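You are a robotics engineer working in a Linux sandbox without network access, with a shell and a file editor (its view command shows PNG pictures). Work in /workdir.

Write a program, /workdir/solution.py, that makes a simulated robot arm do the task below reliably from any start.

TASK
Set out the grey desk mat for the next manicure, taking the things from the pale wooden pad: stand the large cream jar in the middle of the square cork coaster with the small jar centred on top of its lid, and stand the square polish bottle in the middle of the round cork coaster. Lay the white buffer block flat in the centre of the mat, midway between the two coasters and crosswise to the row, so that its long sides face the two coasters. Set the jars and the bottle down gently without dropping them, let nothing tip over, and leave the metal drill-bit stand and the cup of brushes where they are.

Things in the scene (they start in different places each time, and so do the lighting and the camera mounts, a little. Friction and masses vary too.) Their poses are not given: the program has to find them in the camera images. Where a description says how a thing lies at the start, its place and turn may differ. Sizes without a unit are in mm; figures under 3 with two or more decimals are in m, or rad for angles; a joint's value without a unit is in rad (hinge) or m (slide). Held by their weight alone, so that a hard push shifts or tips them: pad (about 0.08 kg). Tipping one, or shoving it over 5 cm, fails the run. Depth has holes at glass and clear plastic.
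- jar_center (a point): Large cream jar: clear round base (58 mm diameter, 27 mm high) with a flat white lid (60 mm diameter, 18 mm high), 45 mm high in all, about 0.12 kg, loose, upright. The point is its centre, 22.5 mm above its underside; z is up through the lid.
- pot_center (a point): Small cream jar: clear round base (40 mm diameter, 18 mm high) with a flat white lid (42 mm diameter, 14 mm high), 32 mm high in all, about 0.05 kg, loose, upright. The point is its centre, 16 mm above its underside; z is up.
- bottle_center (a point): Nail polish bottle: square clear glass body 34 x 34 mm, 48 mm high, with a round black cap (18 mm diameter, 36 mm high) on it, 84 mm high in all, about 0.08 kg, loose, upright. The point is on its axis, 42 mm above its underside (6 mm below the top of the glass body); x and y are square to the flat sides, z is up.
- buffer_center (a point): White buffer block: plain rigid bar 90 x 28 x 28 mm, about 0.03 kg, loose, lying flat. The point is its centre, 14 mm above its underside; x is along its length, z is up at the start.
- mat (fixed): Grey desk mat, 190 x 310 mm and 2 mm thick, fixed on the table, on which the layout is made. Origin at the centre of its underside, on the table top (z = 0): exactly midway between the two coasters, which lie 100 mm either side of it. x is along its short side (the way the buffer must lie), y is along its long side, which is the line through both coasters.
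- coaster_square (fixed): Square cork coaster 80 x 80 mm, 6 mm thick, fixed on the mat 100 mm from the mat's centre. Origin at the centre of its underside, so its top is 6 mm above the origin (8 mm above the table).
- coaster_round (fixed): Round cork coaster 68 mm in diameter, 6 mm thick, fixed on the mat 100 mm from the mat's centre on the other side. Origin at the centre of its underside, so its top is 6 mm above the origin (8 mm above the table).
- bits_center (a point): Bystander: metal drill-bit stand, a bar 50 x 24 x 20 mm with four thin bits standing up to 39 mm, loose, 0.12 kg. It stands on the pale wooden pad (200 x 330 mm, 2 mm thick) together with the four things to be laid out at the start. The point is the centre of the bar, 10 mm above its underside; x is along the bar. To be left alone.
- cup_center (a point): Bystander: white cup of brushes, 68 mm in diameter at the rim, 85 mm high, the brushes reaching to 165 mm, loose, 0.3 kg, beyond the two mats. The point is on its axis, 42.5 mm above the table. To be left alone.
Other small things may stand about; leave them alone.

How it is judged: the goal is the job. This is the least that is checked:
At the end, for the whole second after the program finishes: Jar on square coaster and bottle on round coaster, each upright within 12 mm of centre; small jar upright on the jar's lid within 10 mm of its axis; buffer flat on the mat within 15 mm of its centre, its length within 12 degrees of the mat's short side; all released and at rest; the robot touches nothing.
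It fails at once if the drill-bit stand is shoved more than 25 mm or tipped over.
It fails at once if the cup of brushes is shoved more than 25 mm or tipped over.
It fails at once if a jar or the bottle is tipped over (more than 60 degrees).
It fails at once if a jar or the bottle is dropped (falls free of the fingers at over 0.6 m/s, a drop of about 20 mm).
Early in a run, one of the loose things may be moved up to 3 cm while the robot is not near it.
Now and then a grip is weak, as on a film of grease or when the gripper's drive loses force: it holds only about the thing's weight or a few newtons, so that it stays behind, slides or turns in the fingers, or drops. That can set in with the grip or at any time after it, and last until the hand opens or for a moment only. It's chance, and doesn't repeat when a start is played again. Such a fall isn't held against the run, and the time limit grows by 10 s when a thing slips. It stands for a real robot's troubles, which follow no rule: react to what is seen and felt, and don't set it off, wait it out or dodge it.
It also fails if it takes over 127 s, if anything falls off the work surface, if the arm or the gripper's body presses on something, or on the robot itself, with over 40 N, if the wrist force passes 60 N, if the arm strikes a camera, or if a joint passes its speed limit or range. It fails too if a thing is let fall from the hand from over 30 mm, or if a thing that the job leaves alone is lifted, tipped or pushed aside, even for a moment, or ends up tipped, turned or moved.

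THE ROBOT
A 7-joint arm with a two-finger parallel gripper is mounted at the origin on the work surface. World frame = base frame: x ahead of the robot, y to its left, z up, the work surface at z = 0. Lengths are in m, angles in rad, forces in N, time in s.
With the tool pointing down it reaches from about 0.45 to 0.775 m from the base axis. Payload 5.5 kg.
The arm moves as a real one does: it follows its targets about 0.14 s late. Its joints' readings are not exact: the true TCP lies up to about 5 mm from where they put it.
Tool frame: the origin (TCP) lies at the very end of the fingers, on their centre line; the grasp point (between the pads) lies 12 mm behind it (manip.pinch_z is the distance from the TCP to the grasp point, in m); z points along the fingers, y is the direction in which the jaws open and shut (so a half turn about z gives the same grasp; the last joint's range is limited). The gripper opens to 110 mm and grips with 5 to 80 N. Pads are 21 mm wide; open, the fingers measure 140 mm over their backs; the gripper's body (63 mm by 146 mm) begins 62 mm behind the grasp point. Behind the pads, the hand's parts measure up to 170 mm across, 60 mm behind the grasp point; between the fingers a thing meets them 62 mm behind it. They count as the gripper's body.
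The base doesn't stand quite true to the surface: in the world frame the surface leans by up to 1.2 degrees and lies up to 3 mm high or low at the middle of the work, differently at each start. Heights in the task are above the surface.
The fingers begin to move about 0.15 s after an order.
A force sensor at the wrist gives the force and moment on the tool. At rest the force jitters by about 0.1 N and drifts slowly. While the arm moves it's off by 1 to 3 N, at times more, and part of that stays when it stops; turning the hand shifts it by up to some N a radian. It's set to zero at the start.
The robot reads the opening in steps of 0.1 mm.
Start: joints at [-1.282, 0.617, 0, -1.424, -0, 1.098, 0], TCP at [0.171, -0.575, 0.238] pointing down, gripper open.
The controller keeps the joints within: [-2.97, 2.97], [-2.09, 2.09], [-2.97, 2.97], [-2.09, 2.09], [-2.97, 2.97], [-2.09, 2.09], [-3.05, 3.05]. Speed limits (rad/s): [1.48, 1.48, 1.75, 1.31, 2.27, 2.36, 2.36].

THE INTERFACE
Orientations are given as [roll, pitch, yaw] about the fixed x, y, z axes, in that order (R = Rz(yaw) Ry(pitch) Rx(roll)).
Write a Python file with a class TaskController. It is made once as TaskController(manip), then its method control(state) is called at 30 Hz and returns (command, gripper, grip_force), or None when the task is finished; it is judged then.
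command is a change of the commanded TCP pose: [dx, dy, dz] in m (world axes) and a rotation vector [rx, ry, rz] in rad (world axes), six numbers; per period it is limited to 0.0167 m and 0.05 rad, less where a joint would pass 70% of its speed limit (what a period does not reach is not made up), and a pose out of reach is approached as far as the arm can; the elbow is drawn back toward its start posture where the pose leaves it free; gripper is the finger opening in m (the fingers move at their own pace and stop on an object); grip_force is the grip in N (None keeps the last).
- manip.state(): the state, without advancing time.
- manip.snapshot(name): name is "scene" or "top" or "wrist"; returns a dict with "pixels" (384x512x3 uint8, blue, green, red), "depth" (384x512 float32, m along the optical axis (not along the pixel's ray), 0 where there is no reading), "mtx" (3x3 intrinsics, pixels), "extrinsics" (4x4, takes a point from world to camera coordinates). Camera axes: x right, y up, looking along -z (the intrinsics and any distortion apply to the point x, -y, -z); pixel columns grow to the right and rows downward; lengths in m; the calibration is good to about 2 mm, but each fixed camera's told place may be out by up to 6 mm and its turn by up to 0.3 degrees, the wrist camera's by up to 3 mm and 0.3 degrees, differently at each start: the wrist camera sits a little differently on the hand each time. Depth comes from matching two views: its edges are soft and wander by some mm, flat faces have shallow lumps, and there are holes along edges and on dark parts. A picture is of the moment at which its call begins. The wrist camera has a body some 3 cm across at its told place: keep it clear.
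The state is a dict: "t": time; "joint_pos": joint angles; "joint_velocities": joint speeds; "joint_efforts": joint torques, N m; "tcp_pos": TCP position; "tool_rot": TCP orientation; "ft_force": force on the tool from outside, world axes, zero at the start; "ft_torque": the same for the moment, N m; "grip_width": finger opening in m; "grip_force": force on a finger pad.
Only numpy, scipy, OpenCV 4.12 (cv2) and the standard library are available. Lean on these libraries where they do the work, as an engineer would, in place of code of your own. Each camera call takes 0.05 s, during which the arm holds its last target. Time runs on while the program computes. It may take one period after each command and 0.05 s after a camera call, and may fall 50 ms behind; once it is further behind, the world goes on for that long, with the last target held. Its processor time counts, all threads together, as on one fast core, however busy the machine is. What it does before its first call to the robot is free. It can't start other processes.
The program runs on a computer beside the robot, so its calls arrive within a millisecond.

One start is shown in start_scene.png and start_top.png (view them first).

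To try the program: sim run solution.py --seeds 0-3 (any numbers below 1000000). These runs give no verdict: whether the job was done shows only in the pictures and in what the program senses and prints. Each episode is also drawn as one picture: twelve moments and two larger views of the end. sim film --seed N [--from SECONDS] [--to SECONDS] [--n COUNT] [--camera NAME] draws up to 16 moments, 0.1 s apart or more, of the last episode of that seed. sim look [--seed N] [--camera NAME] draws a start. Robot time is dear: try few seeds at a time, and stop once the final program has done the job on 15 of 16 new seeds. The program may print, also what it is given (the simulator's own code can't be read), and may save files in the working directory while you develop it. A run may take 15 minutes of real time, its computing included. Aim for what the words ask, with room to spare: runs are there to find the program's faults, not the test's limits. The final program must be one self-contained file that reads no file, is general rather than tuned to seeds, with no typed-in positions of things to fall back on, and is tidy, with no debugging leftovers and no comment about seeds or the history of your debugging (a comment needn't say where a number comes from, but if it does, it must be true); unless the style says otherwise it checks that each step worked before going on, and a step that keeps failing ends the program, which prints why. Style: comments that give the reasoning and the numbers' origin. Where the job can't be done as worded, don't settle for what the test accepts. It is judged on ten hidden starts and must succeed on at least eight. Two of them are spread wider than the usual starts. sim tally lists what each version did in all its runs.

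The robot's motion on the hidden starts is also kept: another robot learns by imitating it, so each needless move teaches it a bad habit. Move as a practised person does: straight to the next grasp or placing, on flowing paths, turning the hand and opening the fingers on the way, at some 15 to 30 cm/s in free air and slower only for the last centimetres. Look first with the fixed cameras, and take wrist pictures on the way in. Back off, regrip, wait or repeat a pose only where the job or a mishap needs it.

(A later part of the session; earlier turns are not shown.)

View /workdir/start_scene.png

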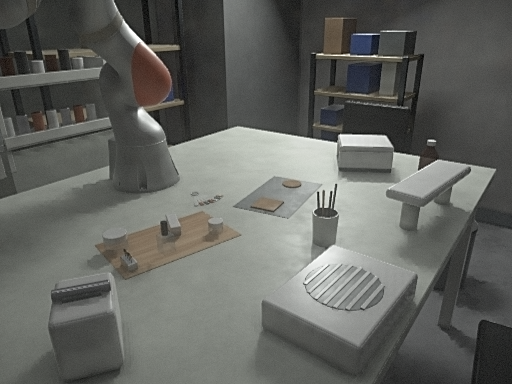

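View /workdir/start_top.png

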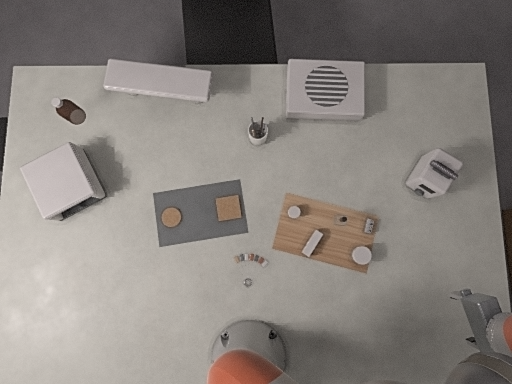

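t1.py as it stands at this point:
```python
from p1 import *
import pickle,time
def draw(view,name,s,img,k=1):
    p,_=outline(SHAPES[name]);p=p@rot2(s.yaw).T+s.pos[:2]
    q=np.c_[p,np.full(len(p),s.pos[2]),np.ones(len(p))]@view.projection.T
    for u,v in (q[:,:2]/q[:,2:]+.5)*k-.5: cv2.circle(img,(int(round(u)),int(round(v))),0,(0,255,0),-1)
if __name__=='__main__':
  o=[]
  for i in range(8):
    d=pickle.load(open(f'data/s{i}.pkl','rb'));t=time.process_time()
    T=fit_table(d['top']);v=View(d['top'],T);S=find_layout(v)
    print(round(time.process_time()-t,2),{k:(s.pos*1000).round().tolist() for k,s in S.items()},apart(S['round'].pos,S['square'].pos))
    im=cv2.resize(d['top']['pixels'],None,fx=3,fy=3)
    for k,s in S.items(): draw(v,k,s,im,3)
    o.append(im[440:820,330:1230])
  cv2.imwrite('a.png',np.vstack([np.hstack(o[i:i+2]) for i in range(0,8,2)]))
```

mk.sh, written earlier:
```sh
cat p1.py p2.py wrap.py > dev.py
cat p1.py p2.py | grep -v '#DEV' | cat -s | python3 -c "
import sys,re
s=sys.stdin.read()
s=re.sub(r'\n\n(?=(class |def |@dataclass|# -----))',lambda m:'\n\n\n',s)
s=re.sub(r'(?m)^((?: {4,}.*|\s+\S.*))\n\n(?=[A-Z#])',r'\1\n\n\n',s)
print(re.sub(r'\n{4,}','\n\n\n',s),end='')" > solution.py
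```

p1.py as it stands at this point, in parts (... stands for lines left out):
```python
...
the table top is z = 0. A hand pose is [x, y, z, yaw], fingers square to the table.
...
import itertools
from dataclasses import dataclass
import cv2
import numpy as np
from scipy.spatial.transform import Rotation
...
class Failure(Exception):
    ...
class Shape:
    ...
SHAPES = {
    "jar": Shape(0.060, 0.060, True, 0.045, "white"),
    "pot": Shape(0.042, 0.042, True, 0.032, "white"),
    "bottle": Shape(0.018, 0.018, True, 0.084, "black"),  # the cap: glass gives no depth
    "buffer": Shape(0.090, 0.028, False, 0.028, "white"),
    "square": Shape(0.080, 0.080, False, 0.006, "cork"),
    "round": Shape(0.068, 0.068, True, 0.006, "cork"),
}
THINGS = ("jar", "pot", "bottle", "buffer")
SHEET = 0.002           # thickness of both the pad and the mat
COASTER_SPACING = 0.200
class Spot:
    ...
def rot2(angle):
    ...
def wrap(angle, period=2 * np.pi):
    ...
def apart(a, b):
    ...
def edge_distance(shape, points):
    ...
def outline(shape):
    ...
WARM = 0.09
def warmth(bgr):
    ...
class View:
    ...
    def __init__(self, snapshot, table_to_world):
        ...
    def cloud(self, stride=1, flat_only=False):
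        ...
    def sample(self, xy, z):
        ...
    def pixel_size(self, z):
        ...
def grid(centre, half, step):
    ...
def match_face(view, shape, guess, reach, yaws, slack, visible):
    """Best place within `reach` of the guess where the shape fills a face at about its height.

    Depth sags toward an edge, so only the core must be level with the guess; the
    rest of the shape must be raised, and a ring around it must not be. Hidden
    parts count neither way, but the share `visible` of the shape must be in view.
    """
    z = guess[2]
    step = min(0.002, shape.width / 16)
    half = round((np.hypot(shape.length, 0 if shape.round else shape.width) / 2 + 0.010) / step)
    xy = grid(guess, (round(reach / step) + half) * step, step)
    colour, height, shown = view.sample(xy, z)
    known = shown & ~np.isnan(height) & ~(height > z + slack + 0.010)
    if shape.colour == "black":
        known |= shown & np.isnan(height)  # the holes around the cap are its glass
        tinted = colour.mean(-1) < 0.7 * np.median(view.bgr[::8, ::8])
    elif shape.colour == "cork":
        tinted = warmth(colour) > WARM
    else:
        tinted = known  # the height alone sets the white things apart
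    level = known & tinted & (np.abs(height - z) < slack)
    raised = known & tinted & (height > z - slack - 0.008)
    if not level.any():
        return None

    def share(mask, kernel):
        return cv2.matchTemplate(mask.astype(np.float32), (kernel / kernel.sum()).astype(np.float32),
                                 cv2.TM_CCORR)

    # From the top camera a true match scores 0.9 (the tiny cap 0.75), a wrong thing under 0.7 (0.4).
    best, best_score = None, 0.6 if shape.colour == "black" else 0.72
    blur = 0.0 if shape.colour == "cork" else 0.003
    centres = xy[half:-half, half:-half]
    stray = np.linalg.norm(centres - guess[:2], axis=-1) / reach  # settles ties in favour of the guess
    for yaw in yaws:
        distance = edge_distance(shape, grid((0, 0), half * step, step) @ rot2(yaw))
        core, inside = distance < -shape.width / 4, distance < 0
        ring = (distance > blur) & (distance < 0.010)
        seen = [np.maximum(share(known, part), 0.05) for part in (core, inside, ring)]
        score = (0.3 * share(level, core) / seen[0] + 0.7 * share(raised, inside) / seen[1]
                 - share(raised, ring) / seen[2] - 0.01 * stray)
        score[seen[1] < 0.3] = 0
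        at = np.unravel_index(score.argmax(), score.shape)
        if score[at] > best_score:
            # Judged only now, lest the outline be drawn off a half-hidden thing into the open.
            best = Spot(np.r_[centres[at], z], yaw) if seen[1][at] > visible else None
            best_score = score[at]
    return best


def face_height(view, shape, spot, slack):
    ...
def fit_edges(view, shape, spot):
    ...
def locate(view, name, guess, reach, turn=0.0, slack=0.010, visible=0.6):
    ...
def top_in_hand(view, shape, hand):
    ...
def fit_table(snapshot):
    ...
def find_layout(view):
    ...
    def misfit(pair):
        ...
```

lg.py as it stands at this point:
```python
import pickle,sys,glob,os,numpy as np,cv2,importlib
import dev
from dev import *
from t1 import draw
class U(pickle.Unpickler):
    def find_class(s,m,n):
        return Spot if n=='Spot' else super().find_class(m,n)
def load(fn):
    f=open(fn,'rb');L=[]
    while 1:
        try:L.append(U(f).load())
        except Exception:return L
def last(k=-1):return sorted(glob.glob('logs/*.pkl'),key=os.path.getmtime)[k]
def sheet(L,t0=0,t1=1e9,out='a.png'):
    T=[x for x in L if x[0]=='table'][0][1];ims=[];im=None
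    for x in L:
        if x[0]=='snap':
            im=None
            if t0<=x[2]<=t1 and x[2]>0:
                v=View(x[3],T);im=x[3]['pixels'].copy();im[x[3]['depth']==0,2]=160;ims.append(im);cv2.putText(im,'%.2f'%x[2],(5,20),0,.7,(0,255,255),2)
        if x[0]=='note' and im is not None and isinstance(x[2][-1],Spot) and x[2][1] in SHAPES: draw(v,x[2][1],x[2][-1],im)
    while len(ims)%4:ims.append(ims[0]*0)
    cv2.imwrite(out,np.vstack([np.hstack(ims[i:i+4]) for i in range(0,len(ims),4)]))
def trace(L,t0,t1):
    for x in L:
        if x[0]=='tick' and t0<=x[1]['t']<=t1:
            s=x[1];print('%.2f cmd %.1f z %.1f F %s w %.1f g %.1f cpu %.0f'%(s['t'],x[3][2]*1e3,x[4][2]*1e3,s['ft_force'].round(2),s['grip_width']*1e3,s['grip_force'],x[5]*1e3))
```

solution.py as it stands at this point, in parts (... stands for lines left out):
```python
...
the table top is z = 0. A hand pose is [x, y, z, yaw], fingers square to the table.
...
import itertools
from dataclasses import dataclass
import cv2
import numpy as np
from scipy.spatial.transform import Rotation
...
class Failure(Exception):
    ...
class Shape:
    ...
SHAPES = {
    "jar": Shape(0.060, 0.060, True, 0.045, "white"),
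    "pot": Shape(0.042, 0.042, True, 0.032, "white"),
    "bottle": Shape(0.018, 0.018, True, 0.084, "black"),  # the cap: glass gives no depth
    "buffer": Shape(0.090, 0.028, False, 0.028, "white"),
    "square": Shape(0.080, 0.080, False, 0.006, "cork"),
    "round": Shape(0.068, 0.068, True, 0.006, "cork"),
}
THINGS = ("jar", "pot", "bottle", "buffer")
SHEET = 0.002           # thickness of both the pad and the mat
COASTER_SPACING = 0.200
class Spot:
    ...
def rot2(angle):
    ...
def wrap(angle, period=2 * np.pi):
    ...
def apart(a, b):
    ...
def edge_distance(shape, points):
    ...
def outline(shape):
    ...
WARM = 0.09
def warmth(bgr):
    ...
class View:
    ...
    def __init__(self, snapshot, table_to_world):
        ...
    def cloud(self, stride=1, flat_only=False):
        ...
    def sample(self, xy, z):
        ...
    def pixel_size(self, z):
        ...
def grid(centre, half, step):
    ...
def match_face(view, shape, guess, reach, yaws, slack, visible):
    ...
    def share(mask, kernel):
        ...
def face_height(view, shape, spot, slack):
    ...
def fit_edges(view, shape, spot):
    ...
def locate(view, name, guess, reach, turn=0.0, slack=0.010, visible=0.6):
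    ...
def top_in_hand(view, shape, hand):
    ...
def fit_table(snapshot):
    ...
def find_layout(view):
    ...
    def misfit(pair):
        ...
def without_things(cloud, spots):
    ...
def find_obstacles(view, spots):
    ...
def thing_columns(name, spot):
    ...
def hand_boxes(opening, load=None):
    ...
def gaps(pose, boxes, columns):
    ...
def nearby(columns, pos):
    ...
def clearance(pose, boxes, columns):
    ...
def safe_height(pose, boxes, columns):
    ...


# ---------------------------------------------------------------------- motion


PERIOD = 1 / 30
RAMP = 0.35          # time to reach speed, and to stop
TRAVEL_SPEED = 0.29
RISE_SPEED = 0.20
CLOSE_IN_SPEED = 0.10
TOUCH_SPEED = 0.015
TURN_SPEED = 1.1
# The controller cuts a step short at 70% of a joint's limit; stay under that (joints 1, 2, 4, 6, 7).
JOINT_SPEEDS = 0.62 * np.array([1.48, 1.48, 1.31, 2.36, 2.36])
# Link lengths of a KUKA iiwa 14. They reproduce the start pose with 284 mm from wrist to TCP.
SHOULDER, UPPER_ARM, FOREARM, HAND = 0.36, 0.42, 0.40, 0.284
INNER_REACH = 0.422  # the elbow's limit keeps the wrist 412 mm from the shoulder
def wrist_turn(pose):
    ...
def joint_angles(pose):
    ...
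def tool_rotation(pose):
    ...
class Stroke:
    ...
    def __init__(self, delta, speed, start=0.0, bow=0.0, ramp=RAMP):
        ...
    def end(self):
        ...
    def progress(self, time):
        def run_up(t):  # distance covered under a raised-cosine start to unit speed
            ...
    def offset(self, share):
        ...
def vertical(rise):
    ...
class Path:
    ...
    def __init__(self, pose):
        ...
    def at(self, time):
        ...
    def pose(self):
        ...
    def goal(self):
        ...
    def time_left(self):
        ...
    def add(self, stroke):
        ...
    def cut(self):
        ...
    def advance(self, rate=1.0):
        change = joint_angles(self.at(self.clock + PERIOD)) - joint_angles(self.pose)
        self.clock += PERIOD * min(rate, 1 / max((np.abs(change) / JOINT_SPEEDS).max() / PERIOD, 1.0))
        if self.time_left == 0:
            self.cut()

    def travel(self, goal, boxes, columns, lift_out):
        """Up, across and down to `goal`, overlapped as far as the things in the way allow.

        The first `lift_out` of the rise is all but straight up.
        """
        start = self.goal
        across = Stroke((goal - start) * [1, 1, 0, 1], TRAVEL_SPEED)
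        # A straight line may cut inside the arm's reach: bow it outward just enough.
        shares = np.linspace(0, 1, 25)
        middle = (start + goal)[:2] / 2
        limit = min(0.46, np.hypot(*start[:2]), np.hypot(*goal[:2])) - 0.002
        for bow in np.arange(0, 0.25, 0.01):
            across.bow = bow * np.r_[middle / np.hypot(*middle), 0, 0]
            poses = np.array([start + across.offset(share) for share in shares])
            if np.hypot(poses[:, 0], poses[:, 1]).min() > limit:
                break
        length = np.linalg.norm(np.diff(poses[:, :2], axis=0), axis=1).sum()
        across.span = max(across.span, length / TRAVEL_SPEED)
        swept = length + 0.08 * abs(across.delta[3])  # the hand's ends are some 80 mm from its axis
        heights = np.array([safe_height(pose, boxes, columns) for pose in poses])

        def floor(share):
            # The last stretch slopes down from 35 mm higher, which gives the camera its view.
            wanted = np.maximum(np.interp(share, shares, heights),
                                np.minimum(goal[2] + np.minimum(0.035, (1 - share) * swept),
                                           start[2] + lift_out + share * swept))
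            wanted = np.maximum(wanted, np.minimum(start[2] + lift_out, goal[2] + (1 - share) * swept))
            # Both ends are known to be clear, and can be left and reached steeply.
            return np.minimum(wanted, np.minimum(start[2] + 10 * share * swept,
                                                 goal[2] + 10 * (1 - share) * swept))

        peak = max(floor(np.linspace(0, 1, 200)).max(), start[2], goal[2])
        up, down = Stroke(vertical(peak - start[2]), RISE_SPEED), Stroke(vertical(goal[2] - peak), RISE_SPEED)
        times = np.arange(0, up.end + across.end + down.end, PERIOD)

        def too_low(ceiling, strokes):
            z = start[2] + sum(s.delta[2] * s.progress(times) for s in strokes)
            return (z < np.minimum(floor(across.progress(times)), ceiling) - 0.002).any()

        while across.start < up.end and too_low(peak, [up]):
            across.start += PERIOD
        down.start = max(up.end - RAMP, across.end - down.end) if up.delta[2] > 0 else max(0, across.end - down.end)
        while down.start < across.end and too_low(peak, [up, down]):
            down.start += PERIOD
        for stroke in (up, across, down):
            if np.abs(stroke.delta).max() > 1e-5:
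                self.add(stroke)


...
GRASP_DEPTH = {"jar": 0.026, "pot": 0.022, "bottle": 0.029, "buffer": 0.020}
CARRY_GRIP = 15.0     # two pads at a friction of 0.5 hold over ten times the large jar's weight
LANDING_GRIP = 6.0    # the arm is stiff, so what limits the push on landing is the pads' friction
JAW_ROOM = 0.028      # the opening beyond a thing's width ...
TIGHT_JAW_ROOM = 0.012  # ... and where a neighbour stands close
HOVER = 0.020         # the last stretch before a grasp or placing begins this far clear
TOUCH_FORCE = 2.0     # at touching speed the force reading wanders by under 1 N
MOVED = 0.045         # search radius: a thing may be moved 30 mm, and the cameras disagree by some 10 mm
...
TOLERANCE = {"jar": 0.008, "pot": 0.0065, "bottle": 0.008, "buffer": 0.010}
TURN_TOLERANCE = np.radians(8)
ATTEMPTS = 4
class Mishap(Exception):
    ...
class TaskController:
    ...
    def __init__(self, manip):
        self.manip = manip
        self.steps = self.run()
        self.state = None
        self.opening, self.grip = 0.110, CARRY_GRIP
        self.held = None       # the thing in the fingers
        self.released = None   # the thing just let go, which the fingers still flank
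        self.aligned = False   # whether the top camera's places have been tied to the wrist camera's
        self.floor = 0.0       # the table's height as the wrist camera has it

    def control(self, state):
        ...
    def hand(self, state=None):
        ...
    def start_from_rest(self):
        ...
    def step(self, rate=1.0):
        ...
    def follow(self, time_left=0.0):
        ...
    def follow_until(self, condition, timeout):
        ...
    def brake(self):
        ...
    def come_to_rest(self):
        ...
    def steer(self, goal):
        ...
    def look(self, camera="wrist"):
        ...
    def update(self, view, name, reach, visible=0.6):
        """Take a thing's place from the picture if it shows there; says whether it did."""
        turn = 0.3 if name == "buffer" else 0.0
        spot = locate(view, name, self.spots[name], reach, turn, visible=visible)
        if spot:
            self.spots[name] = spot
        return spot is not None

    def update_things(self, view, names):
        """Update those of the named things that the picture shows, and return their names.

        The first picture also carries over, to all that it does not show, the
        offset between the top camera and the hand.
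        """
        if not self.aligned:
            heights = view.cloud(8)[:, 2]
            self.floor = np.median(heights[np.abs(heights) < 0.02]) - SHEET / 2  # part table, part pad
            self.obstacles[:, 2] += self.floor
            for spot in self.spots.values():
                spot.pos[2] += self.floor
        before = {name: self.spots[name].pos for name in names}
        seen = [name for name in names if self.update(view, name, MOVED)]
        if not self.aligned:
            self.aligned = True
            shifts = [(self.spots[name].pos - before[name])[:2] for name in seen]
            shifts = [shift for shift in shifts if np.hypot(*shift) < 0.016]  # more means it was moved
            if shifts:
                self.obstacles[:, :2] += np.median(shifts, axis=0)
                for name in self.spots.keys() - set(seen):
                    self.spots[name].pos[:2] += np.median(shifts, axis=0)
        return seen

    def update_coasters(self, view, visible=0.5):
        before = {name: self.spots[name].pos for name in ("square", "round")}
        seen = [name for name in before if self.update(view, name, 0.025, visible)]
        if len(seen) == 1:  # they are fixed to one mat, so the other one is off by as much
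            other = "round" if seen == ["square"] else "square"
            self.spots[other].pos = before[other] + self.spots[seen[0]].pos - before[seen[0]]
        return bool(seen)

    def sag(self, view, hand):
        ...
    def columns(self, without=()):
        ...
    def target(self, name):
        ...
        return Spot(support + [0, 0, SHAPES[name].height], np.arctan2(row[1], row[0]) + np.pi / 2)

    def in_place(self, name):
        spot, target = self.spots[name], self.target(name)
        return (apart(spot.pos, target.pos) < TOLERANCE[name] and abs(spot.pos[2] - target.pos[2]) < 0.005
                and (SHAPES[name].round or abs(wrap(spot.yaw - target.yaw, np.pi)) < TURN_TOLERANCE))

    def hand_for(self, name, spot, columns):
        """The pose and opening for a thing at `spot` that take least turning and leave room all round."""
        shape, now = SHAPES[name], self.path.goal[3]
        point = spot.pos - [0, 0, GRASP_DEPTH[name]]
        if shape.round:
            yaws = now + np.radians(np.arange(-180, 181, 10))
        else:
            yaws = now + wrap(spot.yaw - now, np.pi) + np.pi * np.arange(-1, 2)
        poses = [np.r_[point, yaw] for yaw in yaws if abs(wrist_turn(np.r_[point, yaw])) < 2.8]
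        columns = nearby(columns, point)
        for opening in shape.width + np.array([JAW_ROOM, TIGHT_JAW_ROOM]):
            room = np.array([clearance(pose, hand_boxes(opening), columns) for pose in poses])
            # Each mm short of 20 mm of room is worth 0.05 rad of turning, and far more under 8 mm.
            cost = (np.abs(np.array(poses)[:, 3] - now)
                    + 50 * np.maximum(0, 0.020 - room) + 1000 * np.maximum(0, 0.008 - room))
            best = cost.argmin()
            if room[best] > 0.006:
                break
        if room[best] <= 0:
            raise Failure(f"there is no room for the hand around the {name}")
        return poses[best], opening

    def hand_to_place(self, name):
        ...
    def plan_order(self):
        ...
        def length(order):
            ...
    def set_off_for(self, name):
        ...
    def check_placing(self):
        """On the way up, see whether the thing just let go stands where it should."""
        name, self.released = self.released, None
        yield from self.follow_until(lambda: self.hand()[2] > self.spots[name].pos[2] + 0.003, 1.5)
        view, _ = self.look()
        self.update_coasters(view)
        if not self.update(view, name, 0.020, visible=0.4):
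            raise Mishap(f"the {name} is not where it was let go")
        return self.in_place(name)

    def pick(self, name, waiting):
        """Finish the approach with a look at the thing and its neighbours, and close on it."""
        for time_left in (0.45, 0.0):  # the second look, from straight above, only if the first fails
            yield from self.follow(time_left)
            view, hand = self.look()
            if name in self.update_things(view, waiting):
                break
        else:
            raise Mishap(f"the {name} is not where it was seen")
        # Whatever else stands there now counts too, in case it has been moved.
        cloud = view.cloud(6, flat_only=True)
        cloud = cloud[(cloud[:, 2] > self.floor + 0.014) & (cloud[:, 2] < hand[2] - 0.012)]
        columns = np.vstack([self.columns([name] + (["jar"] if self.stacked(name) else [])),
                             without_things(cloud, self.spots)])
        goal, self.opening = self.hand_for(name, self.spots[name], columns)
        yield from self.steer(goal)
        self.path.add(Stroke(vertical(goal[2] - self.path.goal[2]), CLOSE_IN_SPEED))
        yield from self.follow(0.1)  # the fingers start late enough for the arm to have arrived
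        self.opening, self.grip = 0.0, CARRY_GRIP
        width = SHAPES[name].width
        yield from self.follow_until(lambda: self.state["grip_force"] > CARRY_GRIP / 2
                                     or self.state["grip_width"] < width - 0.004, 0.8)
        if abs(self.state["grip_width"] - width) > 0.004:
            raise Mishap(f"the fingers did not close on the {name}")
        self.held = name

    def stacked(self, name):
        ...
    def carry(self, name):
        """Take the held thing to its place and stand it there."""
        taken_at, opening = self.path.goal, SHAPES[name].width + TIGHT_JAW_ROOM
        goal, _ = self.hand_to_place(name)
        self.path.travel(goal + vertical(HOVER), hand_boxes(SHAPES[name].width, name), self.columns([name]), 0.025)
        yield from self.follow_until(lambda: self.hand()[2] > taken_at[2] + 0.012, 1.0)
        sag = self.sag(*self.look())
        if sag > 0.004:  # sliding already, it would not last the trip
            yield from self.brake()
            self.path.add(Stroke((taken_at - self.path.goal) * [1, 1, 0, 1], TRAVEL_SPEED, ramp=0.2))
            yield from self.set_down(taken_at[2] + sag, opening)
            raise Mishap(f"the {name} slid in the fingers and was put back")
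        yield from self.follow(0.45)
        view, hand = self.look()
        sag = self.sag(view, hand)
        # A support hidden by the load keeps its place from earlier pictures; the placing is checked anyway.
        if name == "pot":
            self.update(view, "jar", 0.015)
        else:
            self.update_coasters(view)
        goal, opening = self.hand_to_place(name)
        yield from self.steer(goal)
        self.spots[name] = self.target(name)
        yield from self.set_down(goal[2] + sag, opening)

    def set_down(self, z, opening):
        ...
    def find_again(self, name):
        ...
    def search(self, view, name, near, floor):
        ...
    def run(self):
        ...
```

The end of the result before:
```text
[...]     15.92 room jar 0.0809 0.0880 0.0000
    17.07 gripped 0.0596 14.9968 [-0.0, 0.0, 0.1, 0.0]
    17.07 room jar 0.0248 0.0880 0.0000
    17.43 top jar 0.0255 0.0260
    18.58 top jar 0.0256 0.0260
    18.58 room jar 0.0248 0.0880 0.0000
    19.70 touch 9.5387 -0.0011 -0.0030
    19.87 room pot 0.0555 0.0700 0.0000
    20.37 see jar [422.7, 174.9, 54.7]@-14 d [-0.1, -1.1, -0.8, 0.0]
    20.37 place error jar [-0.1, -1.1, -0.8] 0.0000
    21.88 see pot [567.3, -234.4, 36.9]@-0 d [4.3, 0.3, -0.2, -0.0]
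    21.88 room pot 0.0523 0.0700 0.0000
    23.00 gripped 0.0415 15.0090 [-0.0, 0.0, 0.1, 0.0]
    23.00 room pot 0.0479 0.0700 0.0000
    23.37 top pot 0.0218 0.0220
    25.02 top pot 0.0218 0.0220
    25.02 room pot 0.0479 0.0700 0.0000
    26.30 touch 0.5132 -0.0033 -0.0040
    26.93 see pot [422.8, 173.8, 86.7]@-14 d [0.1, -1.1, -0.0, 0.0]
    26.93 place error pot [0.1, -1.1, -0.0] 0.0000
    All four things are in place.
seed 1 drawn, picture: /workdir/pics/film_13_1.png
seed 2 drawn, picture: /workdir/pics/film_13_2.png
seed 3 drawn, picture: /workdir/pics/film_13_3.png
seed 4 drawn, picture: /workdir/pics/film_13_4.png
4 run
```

```bash
cd /workdir; python3 -c "
from lg import *
trace(load('logs/2581640732_3789.pkl'),6.6,7.5);print();trace(load('logs/2581618017_3790.pkl'),25.6,26.6)
L=load('logs/2581587625_3792.pkl');sheet(L,0,14)
import matplotlib
" ; python3 -c "
from lg import *
L=load('logs/2581587625_3792.pkl');K=[x for x in L if x[0]=='tick'];t=np.array([x[1]['t'] for x in K]);H=np.array([x[4] for x in K])
v=np.linalg.norm(np.diff(H[:,:3],axis=0),axis=1)/np.diff(t)
im=np.full((900,1700,3),255,'u1')
def pl(x,y,c):cv2.polylines(im,[np.c_[x,y].astype('i4')],False,c,1,cv2.LINE_AA)
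for k in range(5):pl([0,1700],[420-k*100]*2,(200,200,200))
pl(t[1:]*50,420-v*1000,(0,0,0));pl(t*50,420-H[:,2]*1000,(0,0,255));pl(t*50,420-np.array([x[1]['grip_width'] for x in K])*1000,(0,160,0))
pl(1000-H[:,1]*1500,880-H[:,2]*1500,(255,0,0))
cv2.imwrite('b.png',im)"
```

View /workdir/a.png

View /workdir/b.png

```text
6.61 cmd 17.6 z 22.7 F [ 1.18  8.14 -1.01] w 28.0 g 15.0 cpu 0
6.64 cmd 16.9 z 21.4 F [ 1.15  7.86 -0.52] w 28.0 g 15.0 cpu 0
6.67 cmd 16.3 z 20.3 F [ 1.09  7.77 -0.6 ] w 28.0 g 15.0 cpu 0
6.71 cmd 15.7 z 19.3 F [ 0.75  7.39 -0.01] w 28.0 g 6.0 cpu 0
6.74 cmd 15.2 z 18.4 F [ 1.29  7.69 -0.25] w 28.0 g 6.0 cpu 0
6.78 cmd 14.7 z 17.7 F [ 1.1   8.15 -0.68] w 28.0 g 6.0 cpu 0
6.81 cmd 14.2 z 17.0 F [ 1.29  8.3  -0.95] w 28.0 g 6.0 cpu 0
6.84 cmd 13.7 z 16.3 F [ 1.21  8.32 -0.95] w 28.0 g 6.0 cpu 0
6.88 cmd 13.2 z 15.7 F [ 1.55  8.16 -0.36] w 28.0 g 6.0 cpu 1
6.91 cmd 12.7 z 15.2 F [ 1.11  8.05 -0.61] w 28.0 g 6.0 cpu 0
6.94 cmd 12.2 z 14.7 F [ 1.26  8.31 -0.27] w 28.0 g 5.8 cpu 0
6.97 cmd 11.7 z 14.2 F [1.01 8.43 0.74] w 28.0 g 5.7 cpu 0
7.01 cmd 11.2 z 13.7 F [1.19 8.2  0.59] w 28.0 g 5.7 cpu 0
7.04 cmd 10.8 z 13.2 F [1.48 8.44 0.52] w 28.0 g 5.7 cpu 0
7.08 cmd 10.5 z 12.7 F [1.33 8.37 0.99] w 28.0 g 5.7 cpu 0
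7.11 cmd 10.3 z 12.2 F [1.19 8.73 0.75] w 28.0 g 5.7 cpu 1
7.14 cmd 10.2 z 11.7 F [1.26 8.49 0.56] w 28.0 g 5.7 cpu 1
7.17 cmd 10.2 z 11.3 F [1.1  8.41 0.31] w 28.0 g 5.7 cpu 0
7.21 cmd 10.2 z 10.9 F [1.13 8.11 0.2 ] w 28.0 g 5.7 cpu 0
7.24 cmd 10.2 z 10.7 F [1.26 8.09 0.17] w 28.0 g 5.7 cpu 0
7.28 cmd 10.2 z 10.5 F [1.29 7.97 0.28] w 28.0 g 5.7 cpu 0
7.31 cmd 10.2 z 10.4 F [1.17 8.22 0.59] w 28.0 g 5.7 cpu 0
7.34 cmd 10.2 z 10.3 F [1.08 8.34 0.55] w 28.0 g 5.7 cpu 0
7.38 cmd 10.2 z 10.3 F [1.05 8.3  0.54] w 28.0 g 5.7 cpu 0
7.41 cmd 10.2 z 10.2 F [1.27 7.86 0.14] w 29.5 g 0.0 cpu 3
7.44 cmd 10.6 z 10.2 F [1.13 7.95 0.22] w 37.0 g 0.0 cpu 0
7.47 cmd 11.5 z 10.2 F [1.27 8.04 0.15] w 46.3 g 0.0 cpu 0

25.60 cmd 71.2 z 78.9 F [ 2.29 -1.44 -0.65] w 41.5 g 15.0 cpu 0
25.63 cmd 70.1 z 77.2 F [ 1.99 -1.61 -0.98] w 41.5 g 15.0 cpu 0
25.67 cmd 69.2 z 75.5 F [ 2.48 -1.86 -0.82] w 41.5 g 15.0 cpu 0
25.70 cmd 68.4 z 74.0 F [ 2.51 -1.9  -0.56] w 41.5 g 15.0 cpu 0
25.73 cmd 67.6 z 72.6 F [ 1.7  -1.66 -0.67] w 41.5 g 15.0 cpu 0
25.77 cmd 67.0 z 71.4 F [ 1.81 -1.76 -0.37] w 41.5 g 15.0 cpu 1
25.80 cmd 66.4 z 70.3 F [ 2.02 -1.64 -0.63] w 41.8 g 6.0 cpu 0
25.83 cmd 65.9 z 69.4 F [ 2.41 -1.89 -0.91] w 41.8 g 6.0 cpu 0
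25.87 cmd 65.4 z 68.5 F [ 2.39 -1.81 -0.72] w 41.8 g 6.0 cpu 0
25.90 cmd 64.9 z 67.8 F [ 2.53 -1.78 -0.23] w 41.8 g 6.0 cpu 0
25.93 cmd 64.4 z 67.1 F [ 2.26 -1.86 -0.39] w 41.8 g 6.0 cpu 0
25.97 cmd 63.9 z 66.5 F [ 2.54 -1.76 -0.39] w 41.8 g 6.0 cpu 0
26.00 cmd 63.4 z 66.0 F [ 1.96 -1.5   0.09] w 41.8 g 6.0 cpu 0
26.03 cmd 62.9 z 65.4 F [ 2.55 -1.71 -0.09] w 41.8 g 6.0 cpu 1
26.07 cmd 62.4 z 64.9 F [ 2.51 -1.45  0.43] w 41.8 g 6.0 cpu 0
26.10 cmd 61.9 z 64.4 F [ 2.25 -1.63  0.85] w 41.8 g 6.0 cpu 0
26.13 cmd 61.5 z 63.9 F [ 2.11 -1.37  0.83] w 41.8 g 6.0 cpu 0
26.17 cmd 61.2 z 63.4 F [ 2.56 -1.41  0.81] w 41.8 g 6.0 cpu 0
26.20 cmd 61.0 z 62.9 F [ 2.21 -1.66  0.48] w 41.8 g 6.0 cpu 0
26.23 cmd 60.9 z 62.4 F [ 2.33 -1.35  0.63] w 41.8 g 6.0 cpu 0
26.27 cmd 60.9 z 62.0 F [ 2.43 -1.66  0.52] w 41.8 g 6.0 cpu 0
26.30 cmd 60.9 z 61.7 F [ 2.39 -1.43  0.43] w 41.8 g 6.0 cpu 0
26.33 cmd 60.9 z 61.4 F [ 2.   -1.61  0.26] w 41.8 g 6.0 cpu 0
26.37 cmd 60.9 z 61.2 F [ 2.18 -1.43  0.28] w 41.8 g 6.0 cpu 0
26.40 cmd 60.9 z 61.1 F [ 2.15 -1.72  0.52] w 41.8 g 6.0 cpu 0
26.43 cmd 60.9 z 61.0 F [ 2.24 -1.52  0.52] w 41.8 g 6.0 cpu 0
26.47 cmd 61.0 z 61.0 F [ 2.19 -1.62  0.1 ] w 43.3 g 0.0 cpu 0
26.50 cmd 61.3 z 61.0 F [ 2.12 -1.6   0.06] w 50.8 g 0.0 cpu 0
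26.53 cmd 62.2 z 61.0 F [ 2.22 -1.66 -0.11] w 60.1 g 0.0 cpu 0
26.57 cmd 63.8 z 61.0 F [ 2.15 -1.61 -0.17] w 65.1 g 0.0 cpu 0
26.60 cmd 66.2 z 61.1 F [ 2.37 -1.53 -0.42] w 67.6 g 0.0 cpu 0
Traceback (most recent call last):
  File "<string>", line 5, in <module>
    import matplotlib
ModuleNotFoundError: No module named 'matplotlib'
```

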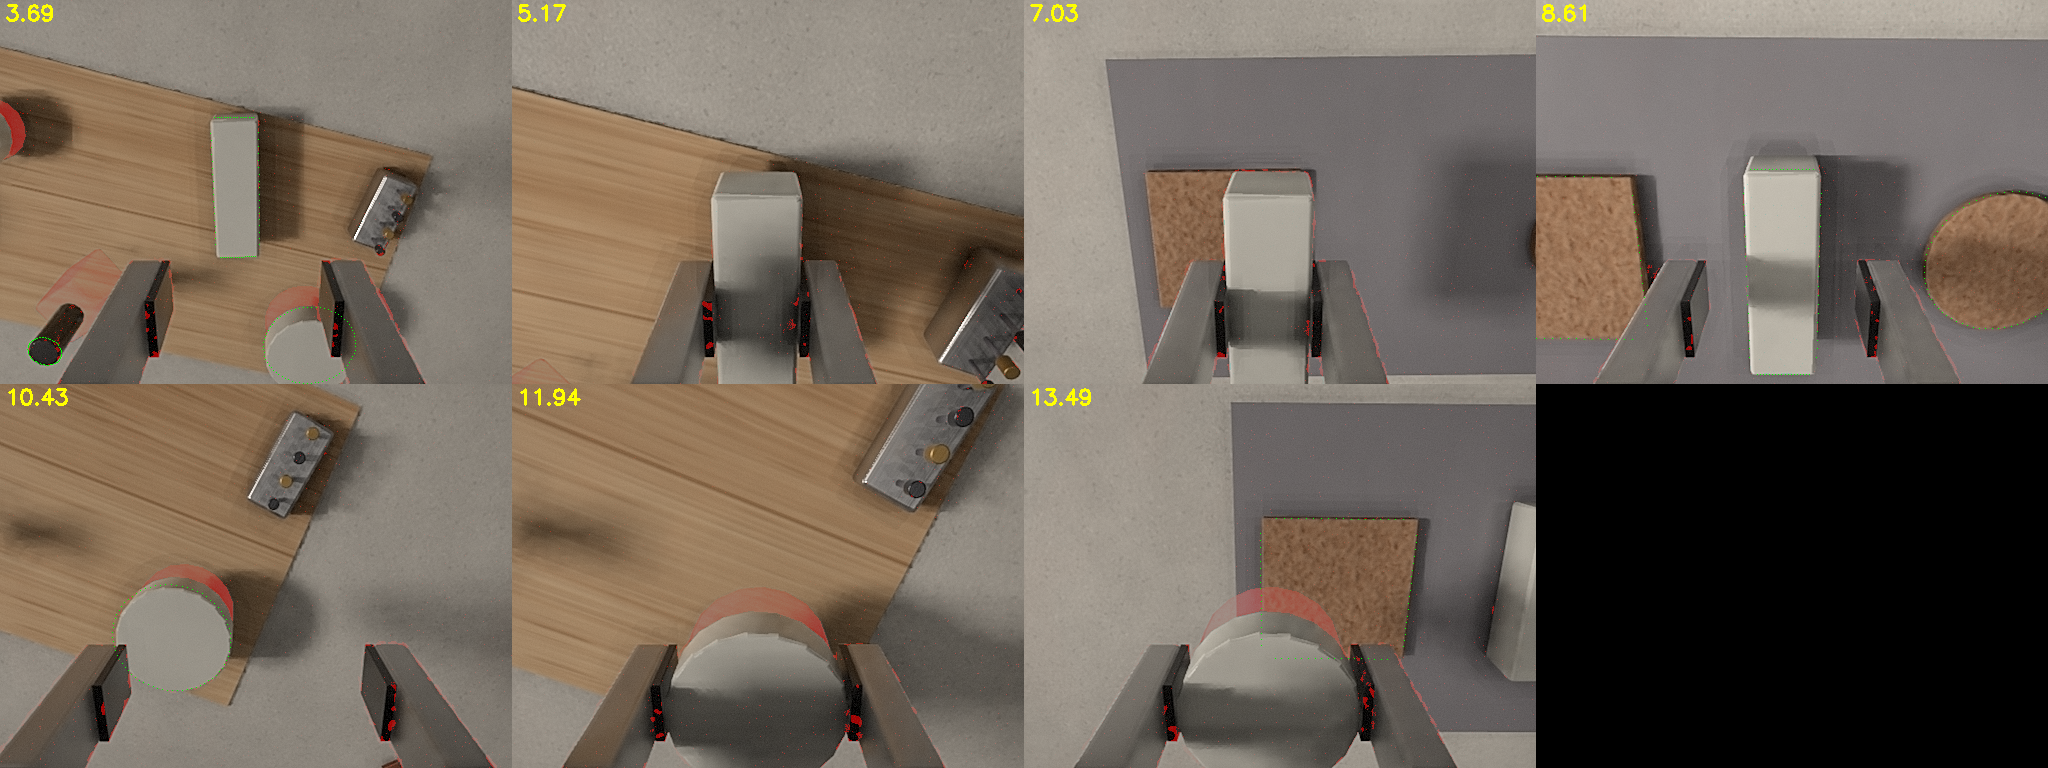

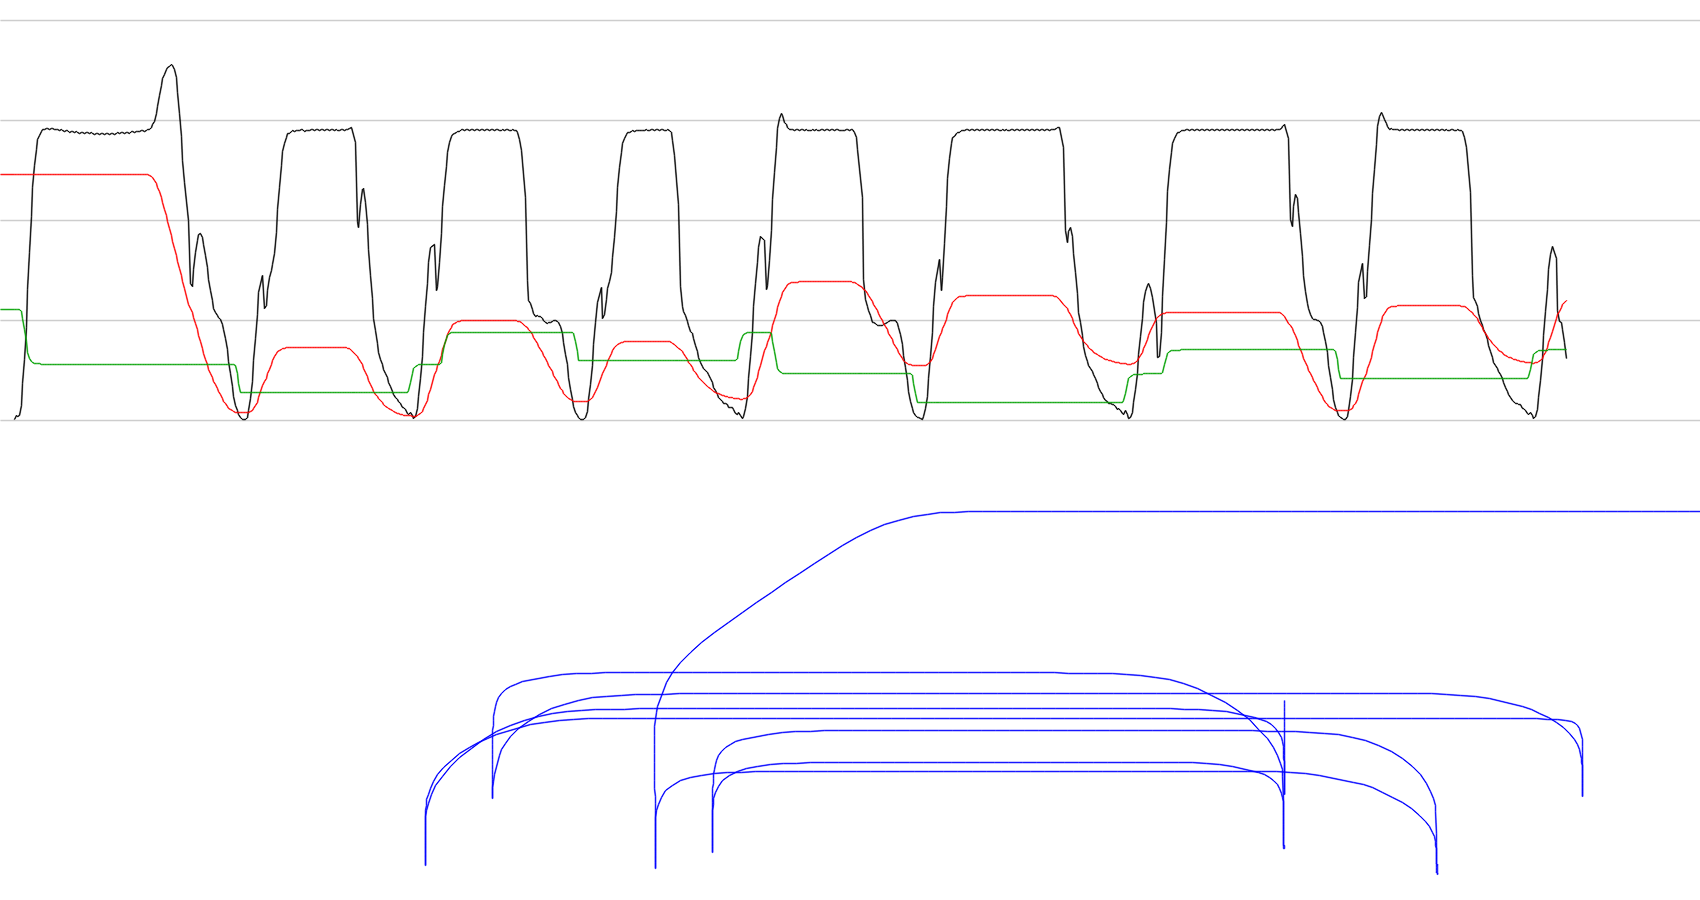

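```bash
cd /workdir; python3 - <<'E'
def rep(s,a,b):
    assert s.count(a)==1,a
    return s.replace(a,b)
s=open('p1.py').read()
s=rep(s,"(height > z - slack - 0.008)","(height > z - slack - 2.5 * view.pixel_size(z))")
open('p1.py','w').write(s)
s=open('p2.py').read()
s=rep(s,'''        change = joint_angles(self.at(self.clock + PERIOD)) - joint_angles(self.pose)
        self.clock += PERIOD * min(rate, 1 / max((np.abs(change) / JOINT_SPEEDS).max() / PERIOD, 1.0))
''','''        now, then = self.pose, self.at(self.clock + PERIOD)
        needed = max(PERIOD, np.linalg.norm((then - now)[:3]) / TOP_SPEED,
                     (np.abs(joint_angles(then) - joint_angles(now)) / JOINT_SPEEDS).max())
        self.clock += PERIOD * min(rate, PERIOD / needed)
''')
s=rep(s,"TRAVEL_SPEED = 0.29\n","TOP_SPEED = 0.30     # of overlapping strokes together\nTRAVEL_SPEED = 0.28\n")
a=s.index("        peak = max(floor(");b=s.index("        for stroke in (up, across, down)")
s=s[:a]+'''        def climbs(cruise):
            return Stroke(vertical(cruise - start[2]), RISE_SPEED), Stroke(vertical(goal[2] - cruise), RISE_SPEED)

        def too_low(*strokes):
            times = np.arange(0, across.end + PERIOD, PERIOD)
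            z = start[2] + sum(stroke.delta[2] * stroke.progress(times) for stroke in strokes)
            return (z < floor(across.progress(times)) - 0.002).any()

        needs = floor(np.linspace(0, 1, 200))
        up, down = climbs(needs[120:].max())
        if up.delta[2] < 0:  # from high up, glide down over the whole way if nothing forbids it
            up.span = max(up.span, across.span - down.span - 0.1)
        if up.delta[2] >= 0 or too_low(up):
            up, down = climbs(max(needs.max(), start[2]))
        while across.start < up.end and too_low(up):
            across.start += PERIOD
        down.start = max(up.end - RAMP, across.end - down.end)
        while down.start < across.end and too_low(up, down):
            down.start += PERIOD
'''+s[b:]
s=rep(s,'''        columns = nearby(columns, point)
        for opening''','''        turning = np.array([abs(pose[3] - now) for pose in poses])
        if name == "buffer" and not self.held:  # its two grasps also differ in the turn they leave for placing
            target = self.target(name)
            turning += [np.abs(self.hand_poses(name, target, pose[3])[:, 3] - pose[3]).min() for pose in poses]
        columns = nearby(columns, spot.pos)
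        for opening''')
a=s.index("    def hand_for(");b=s.index("        turning = np.array([abs(pose[3]")
s=s[:a]+'''    @staticmethod
    def hand_poses(name, spot, now):
        """The poses that hold a thing at `spot`, the last joint well within its 3.05 rad."""
        if SHAPES[name].round:
            yaws = now + np.radians(np.arange(-180, 181, 10))
        else:
            yaws = now + wrap(spot.yaw - now, np.pi) + np.pi * np.arange(-1, 2)
        poses = [np.r_[spot.pos - [0, 0, GRASP_DEPTH[name]], yaw] for yaw in yaws]
        return np.array([pose for pose in poses if abs(wrist_turn(pose)) < 2.8 or pose[3] == now and abs(wrist_turn(pose)) < 2.9])

    def hand_for(self, name, spot, columns):
        """The pose and opening for a thing at `spot` that take least turning and leave room all round."""
        now = self.path.goal[3]
        poses = self.hand_poses(name, spot, now)
'''+s[b:]
s=rep(s,'''        return np.array([pose for pose in poses if abs(wrist_turn(pose)) < 2.8 or pose[3] == now and abs(wrist_turn(pose)) < 2.9])''',
'''        # A yaw already settled on gets some leeway, so that a small correction cannot flip the choice.
        return np.array([pose for pose in poses
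                         if abs(wrist_turn(pose)) < (2.85 if abs(pose[3] - now) < 0.15 else 2.7)])''')
s=rep(s,"turning = np.array([abs(pose[3] - now) for pose in poses])","turning = np.abs(poses[:, 3] - now)")
s=rep(s,"for opening in shape.width +","for opening in SHAPES[name].width +")
s=rep(s,'''            cost = (np.abs(np.array(poses)[:, 3] - now)
                    + 50 * np.maximum(0, 0.020 - room) + 1000 * np.maximum(0, 0.008 - room))''','''            cost = turning + 50 * np.maximum(0, 0.020 - room) + 1000 * np.maximum(0, 0.008 - room)''')
s=rep(s,"def update_things(self, view, names):","def update_things(self, view, names, visible):")
s=rep(s,"self.update(view, name, MOVED)]","self.update(view, name, MOVED, visible)]")
s=rep(s,'''        for time_left in (0.45, 0.0):  # the second look, from straight above, only if the first fails
''','''        # The second look, from straight above, is needed only if a finger hides the thing in the first.
        for time_left, visible in ((0.45, 0.8), (0.1, 0.5)):
''')
s=rep(s,"self.update_things(view, waiting)","self.update_things(view, waiting, visible)")
s=rep(s,'''        return bool(seen)
''','''        self.mat_seen |= bool(seen)
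''')
s=rep(s,'''        self.floor = 0.0 ''','''        self.mat_seen = False  # whether the wrist camera has had a coaster in view
        self.floor = 0.0 ''')
s=rep(s,'''            self.update_coasters(view)
        goal, opening''','''            self.update_coasters(view)
            if not self.mat_seen:
                yield from self.follow(0.25)
                self.update_coasters(self.look()[0], visible=0.4)
        goal, opening''')
s=rep(s,'self.update(view, "jar", 0.015)','self.update(view, "jar", 0.015, visible=0.8)')
open('p2.py','w').write(s)
E
sh mk.sh; python3 t1.py | cut -c1-200|head -3; cat > re.py_ <<'E'
from lg import *
for fn in sorted(glob.glob('logs/*.pkl'),key=os.path.getmtime)[1:]:
  L=load(fn);T=[x for x in L if x[0]=='table'][0][1]
  for x in L:
    if x[0]=='snap':v=View(x[3],T)
    if x[0]=='note' and x[2][0]=='see' and x[2][3] is not None:
        n=x[2][1];r=locate(v,n,x[2][2],.045 if n in THINGS else .025,.3*(n=='buffer'),visible=.4)
        if r is None or np.linalg.norm(r.pos-x[2][3].pos)>.0007:print(fn,round(x[1],1),n,dev._f(x[2][3]),dev._f(r))
E
python3 re.py_;  sim run dev.py --seeds 5-12 > out.txt; cat > f.sh <<'E'
grep -vE "None$| room |drawn" out.txt | awk '/ see /{n=$0; sub(/.* d \[/,"",n); split(n,a,","); if (a[1]^2+a[2]^2+a[3]^2<50) next} / top /{if (($4-$5)^2<0.0015^2) next} / gripped /{if ($4>14) next} / touch /{if ($3>2 && $4^2<0.002^2) next} / place error /{n=$0; sub(/.*\[/,"",n); split(n,a,","); if (a[1]^2+a[2]^2<9) next} {print}'
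grep " room " out.txt | awk '$4<0.012 || $6^2>3'
E
sh f.sh
```

```text
0.33 {'round': [532.0, -390.0, 5.0], 'square': [521.0, -191.0, 6.0], 'jar': [437.0, 191.0, 47.0], 'pot': [596.0, 385.0, 35.0], 'bottle': [485.0, 339.0, 84.0], 'buffer': [549.0, 231.0, 31.0]} 0.1998252
0.15 {'round': [545.0, 406.0, 8.0], 'square': [495.0, 211.0, 8.0], 'jar': [486.0, -163.0, 47.0], 'pot': [567.0, -92.0, 33.0], 'bottle': [474.0, -325.0, 81.0], 'buffer': [566.0, -241.0, 31.0]} 0.200893
0.15 {'round': [597.0, -39.0, 7.0], 'square': [651.0, -233.0, 7.0], 'jar': [427.0, 57.0, 48.0], 'pot': [530.0, 301.0, 35.0], 'bottle': [434.0, 223.0, 81.0], 'buffer': [517.0, 141.0, 28.0]} 0.200944015
logs/2581587625_3792.pkl 3.7 jar [446.7, 191.0, 44.5]@-0 [437.4, 190.1, 44.4]@-0
seed 5: ran (34.29 s, 0.21 s of it while the program computed)
  peaks (forces smoothed over 0.04 s; joint_speed as a share of its limit): {'wrist_N': 12.58, 'joint_speed': 0.45}
  printed:
    /workdir/logs/2654761342_10097.pkl
    9.14 place error buffer [-1.7, -2.9, -0.2] -0.3280
    24.98 touch 0.8019 -0.0033 -0.0040
    All four things are in place.
seed 6: ran (26.57 s, 0.21 s of it while the program computed)
  peaks (forces smoothed over 0.04 s; joint_speed as a share of its limit): {'wrist_N': 11.91, 'joint_speed': 0.55}
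  printed:
    /workdir/logs/2654837546_10098.pkl
    7.36 place error buffer [2.9, -1.7, -0.1] 0.5176
    All four things are in place.
seed 7: ran (28.44 s, 0.21 s of it while the program computed)
  peaks (forces smoothed over 0.04 s; joint_speed as a share of its limit): {'wrist_N': 12.56, 'joint_speed': 0.45}
  printed:
    /workdir/logs/2654813853_10100.pkl
    All four things are in place.
seed 8: ran (18.11 s, 0.21 s of it while the program computed)
  peaks (forces smoothed over 0.04 s; joint_speed as a share of its limit): {'wrist_N': 11.02, 'joint_speed': 0.52}
  printed:
    /workdir/logs/2654883620_10101.pkl
    6.88 touch 12.2274 -0.0025 -0.0039
seed 9: stopped at 0.05 s: the program stopped with an error, or used up its computing time (0.05 s)
  peaks (forces smoothed over 0.04 s; joint_speed as a share of its limit): {'wrist_N': 0.02, 'joint_speed': 0.0}
  printed:
    Traceback (most recent call last):
      File "/workdir/dev.py", line 989, in control
        s.rec(('tick', st, r, s.path.pose, s.hand(st), time.process_time()-t))
                              ^^^^^^
    AttributeError: 'TaskController' object has no attribute 'path'
    /workdir/logs/2665234425_12529.pkl
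seed 10: ran (27.76 s, 0.17 s of it while the program computed)
  peaks (forces smoothed over 0.04 s; joint_speed as a share of its limit): {'wrist_N': 11.98, 'joint_speed': 0.53}
  printed:
    /workdir/logs/2666393975_12841.pkl
    All four things are in place.
seed 11: ran (26.28 s, 0.2 s of it while the program computed)
  peaks (forces smoothed over 0.04 s; joint_speed as a share of its limit): {'wrist_N': 11.2, 'joint_speed': 0.35}
  printed:
    /workdir/logs/2669142314_13284.pkl
    13.23 place error jar [-3.0, -1.0, 0.6] 0.0000
    All four things are in place.
seed 12: ran (28.25 s, 0.2 s of it while the program computed)
  peaks (forces smoothed over 0.04 s; joint_speed as a share of its limit): {'wrist_N': 10.97, 'joint_speed': 0.61}
  printed:
    /workdir/logs/2669281340_13331.pkl
    3.82 see buffer [605.8, 202.1, 29.3]@17 d [3.0, -6.8, -0.6, -5.0]
    3.82 see pot [528.4, 290.7, 33.0]@0 d [2.1, -7.4, 0.4, 0.0]
    All four things are in place.
8 run
    16.81 room jar 0.0000 0.0720 0.0000
    0.00 room buffer 0.0261 0.0560 2.0994
    18.17 room jar 0.0098 0.0880 -0.3491
    19.32 room jar 0.0085 0.0880 0.0000
```

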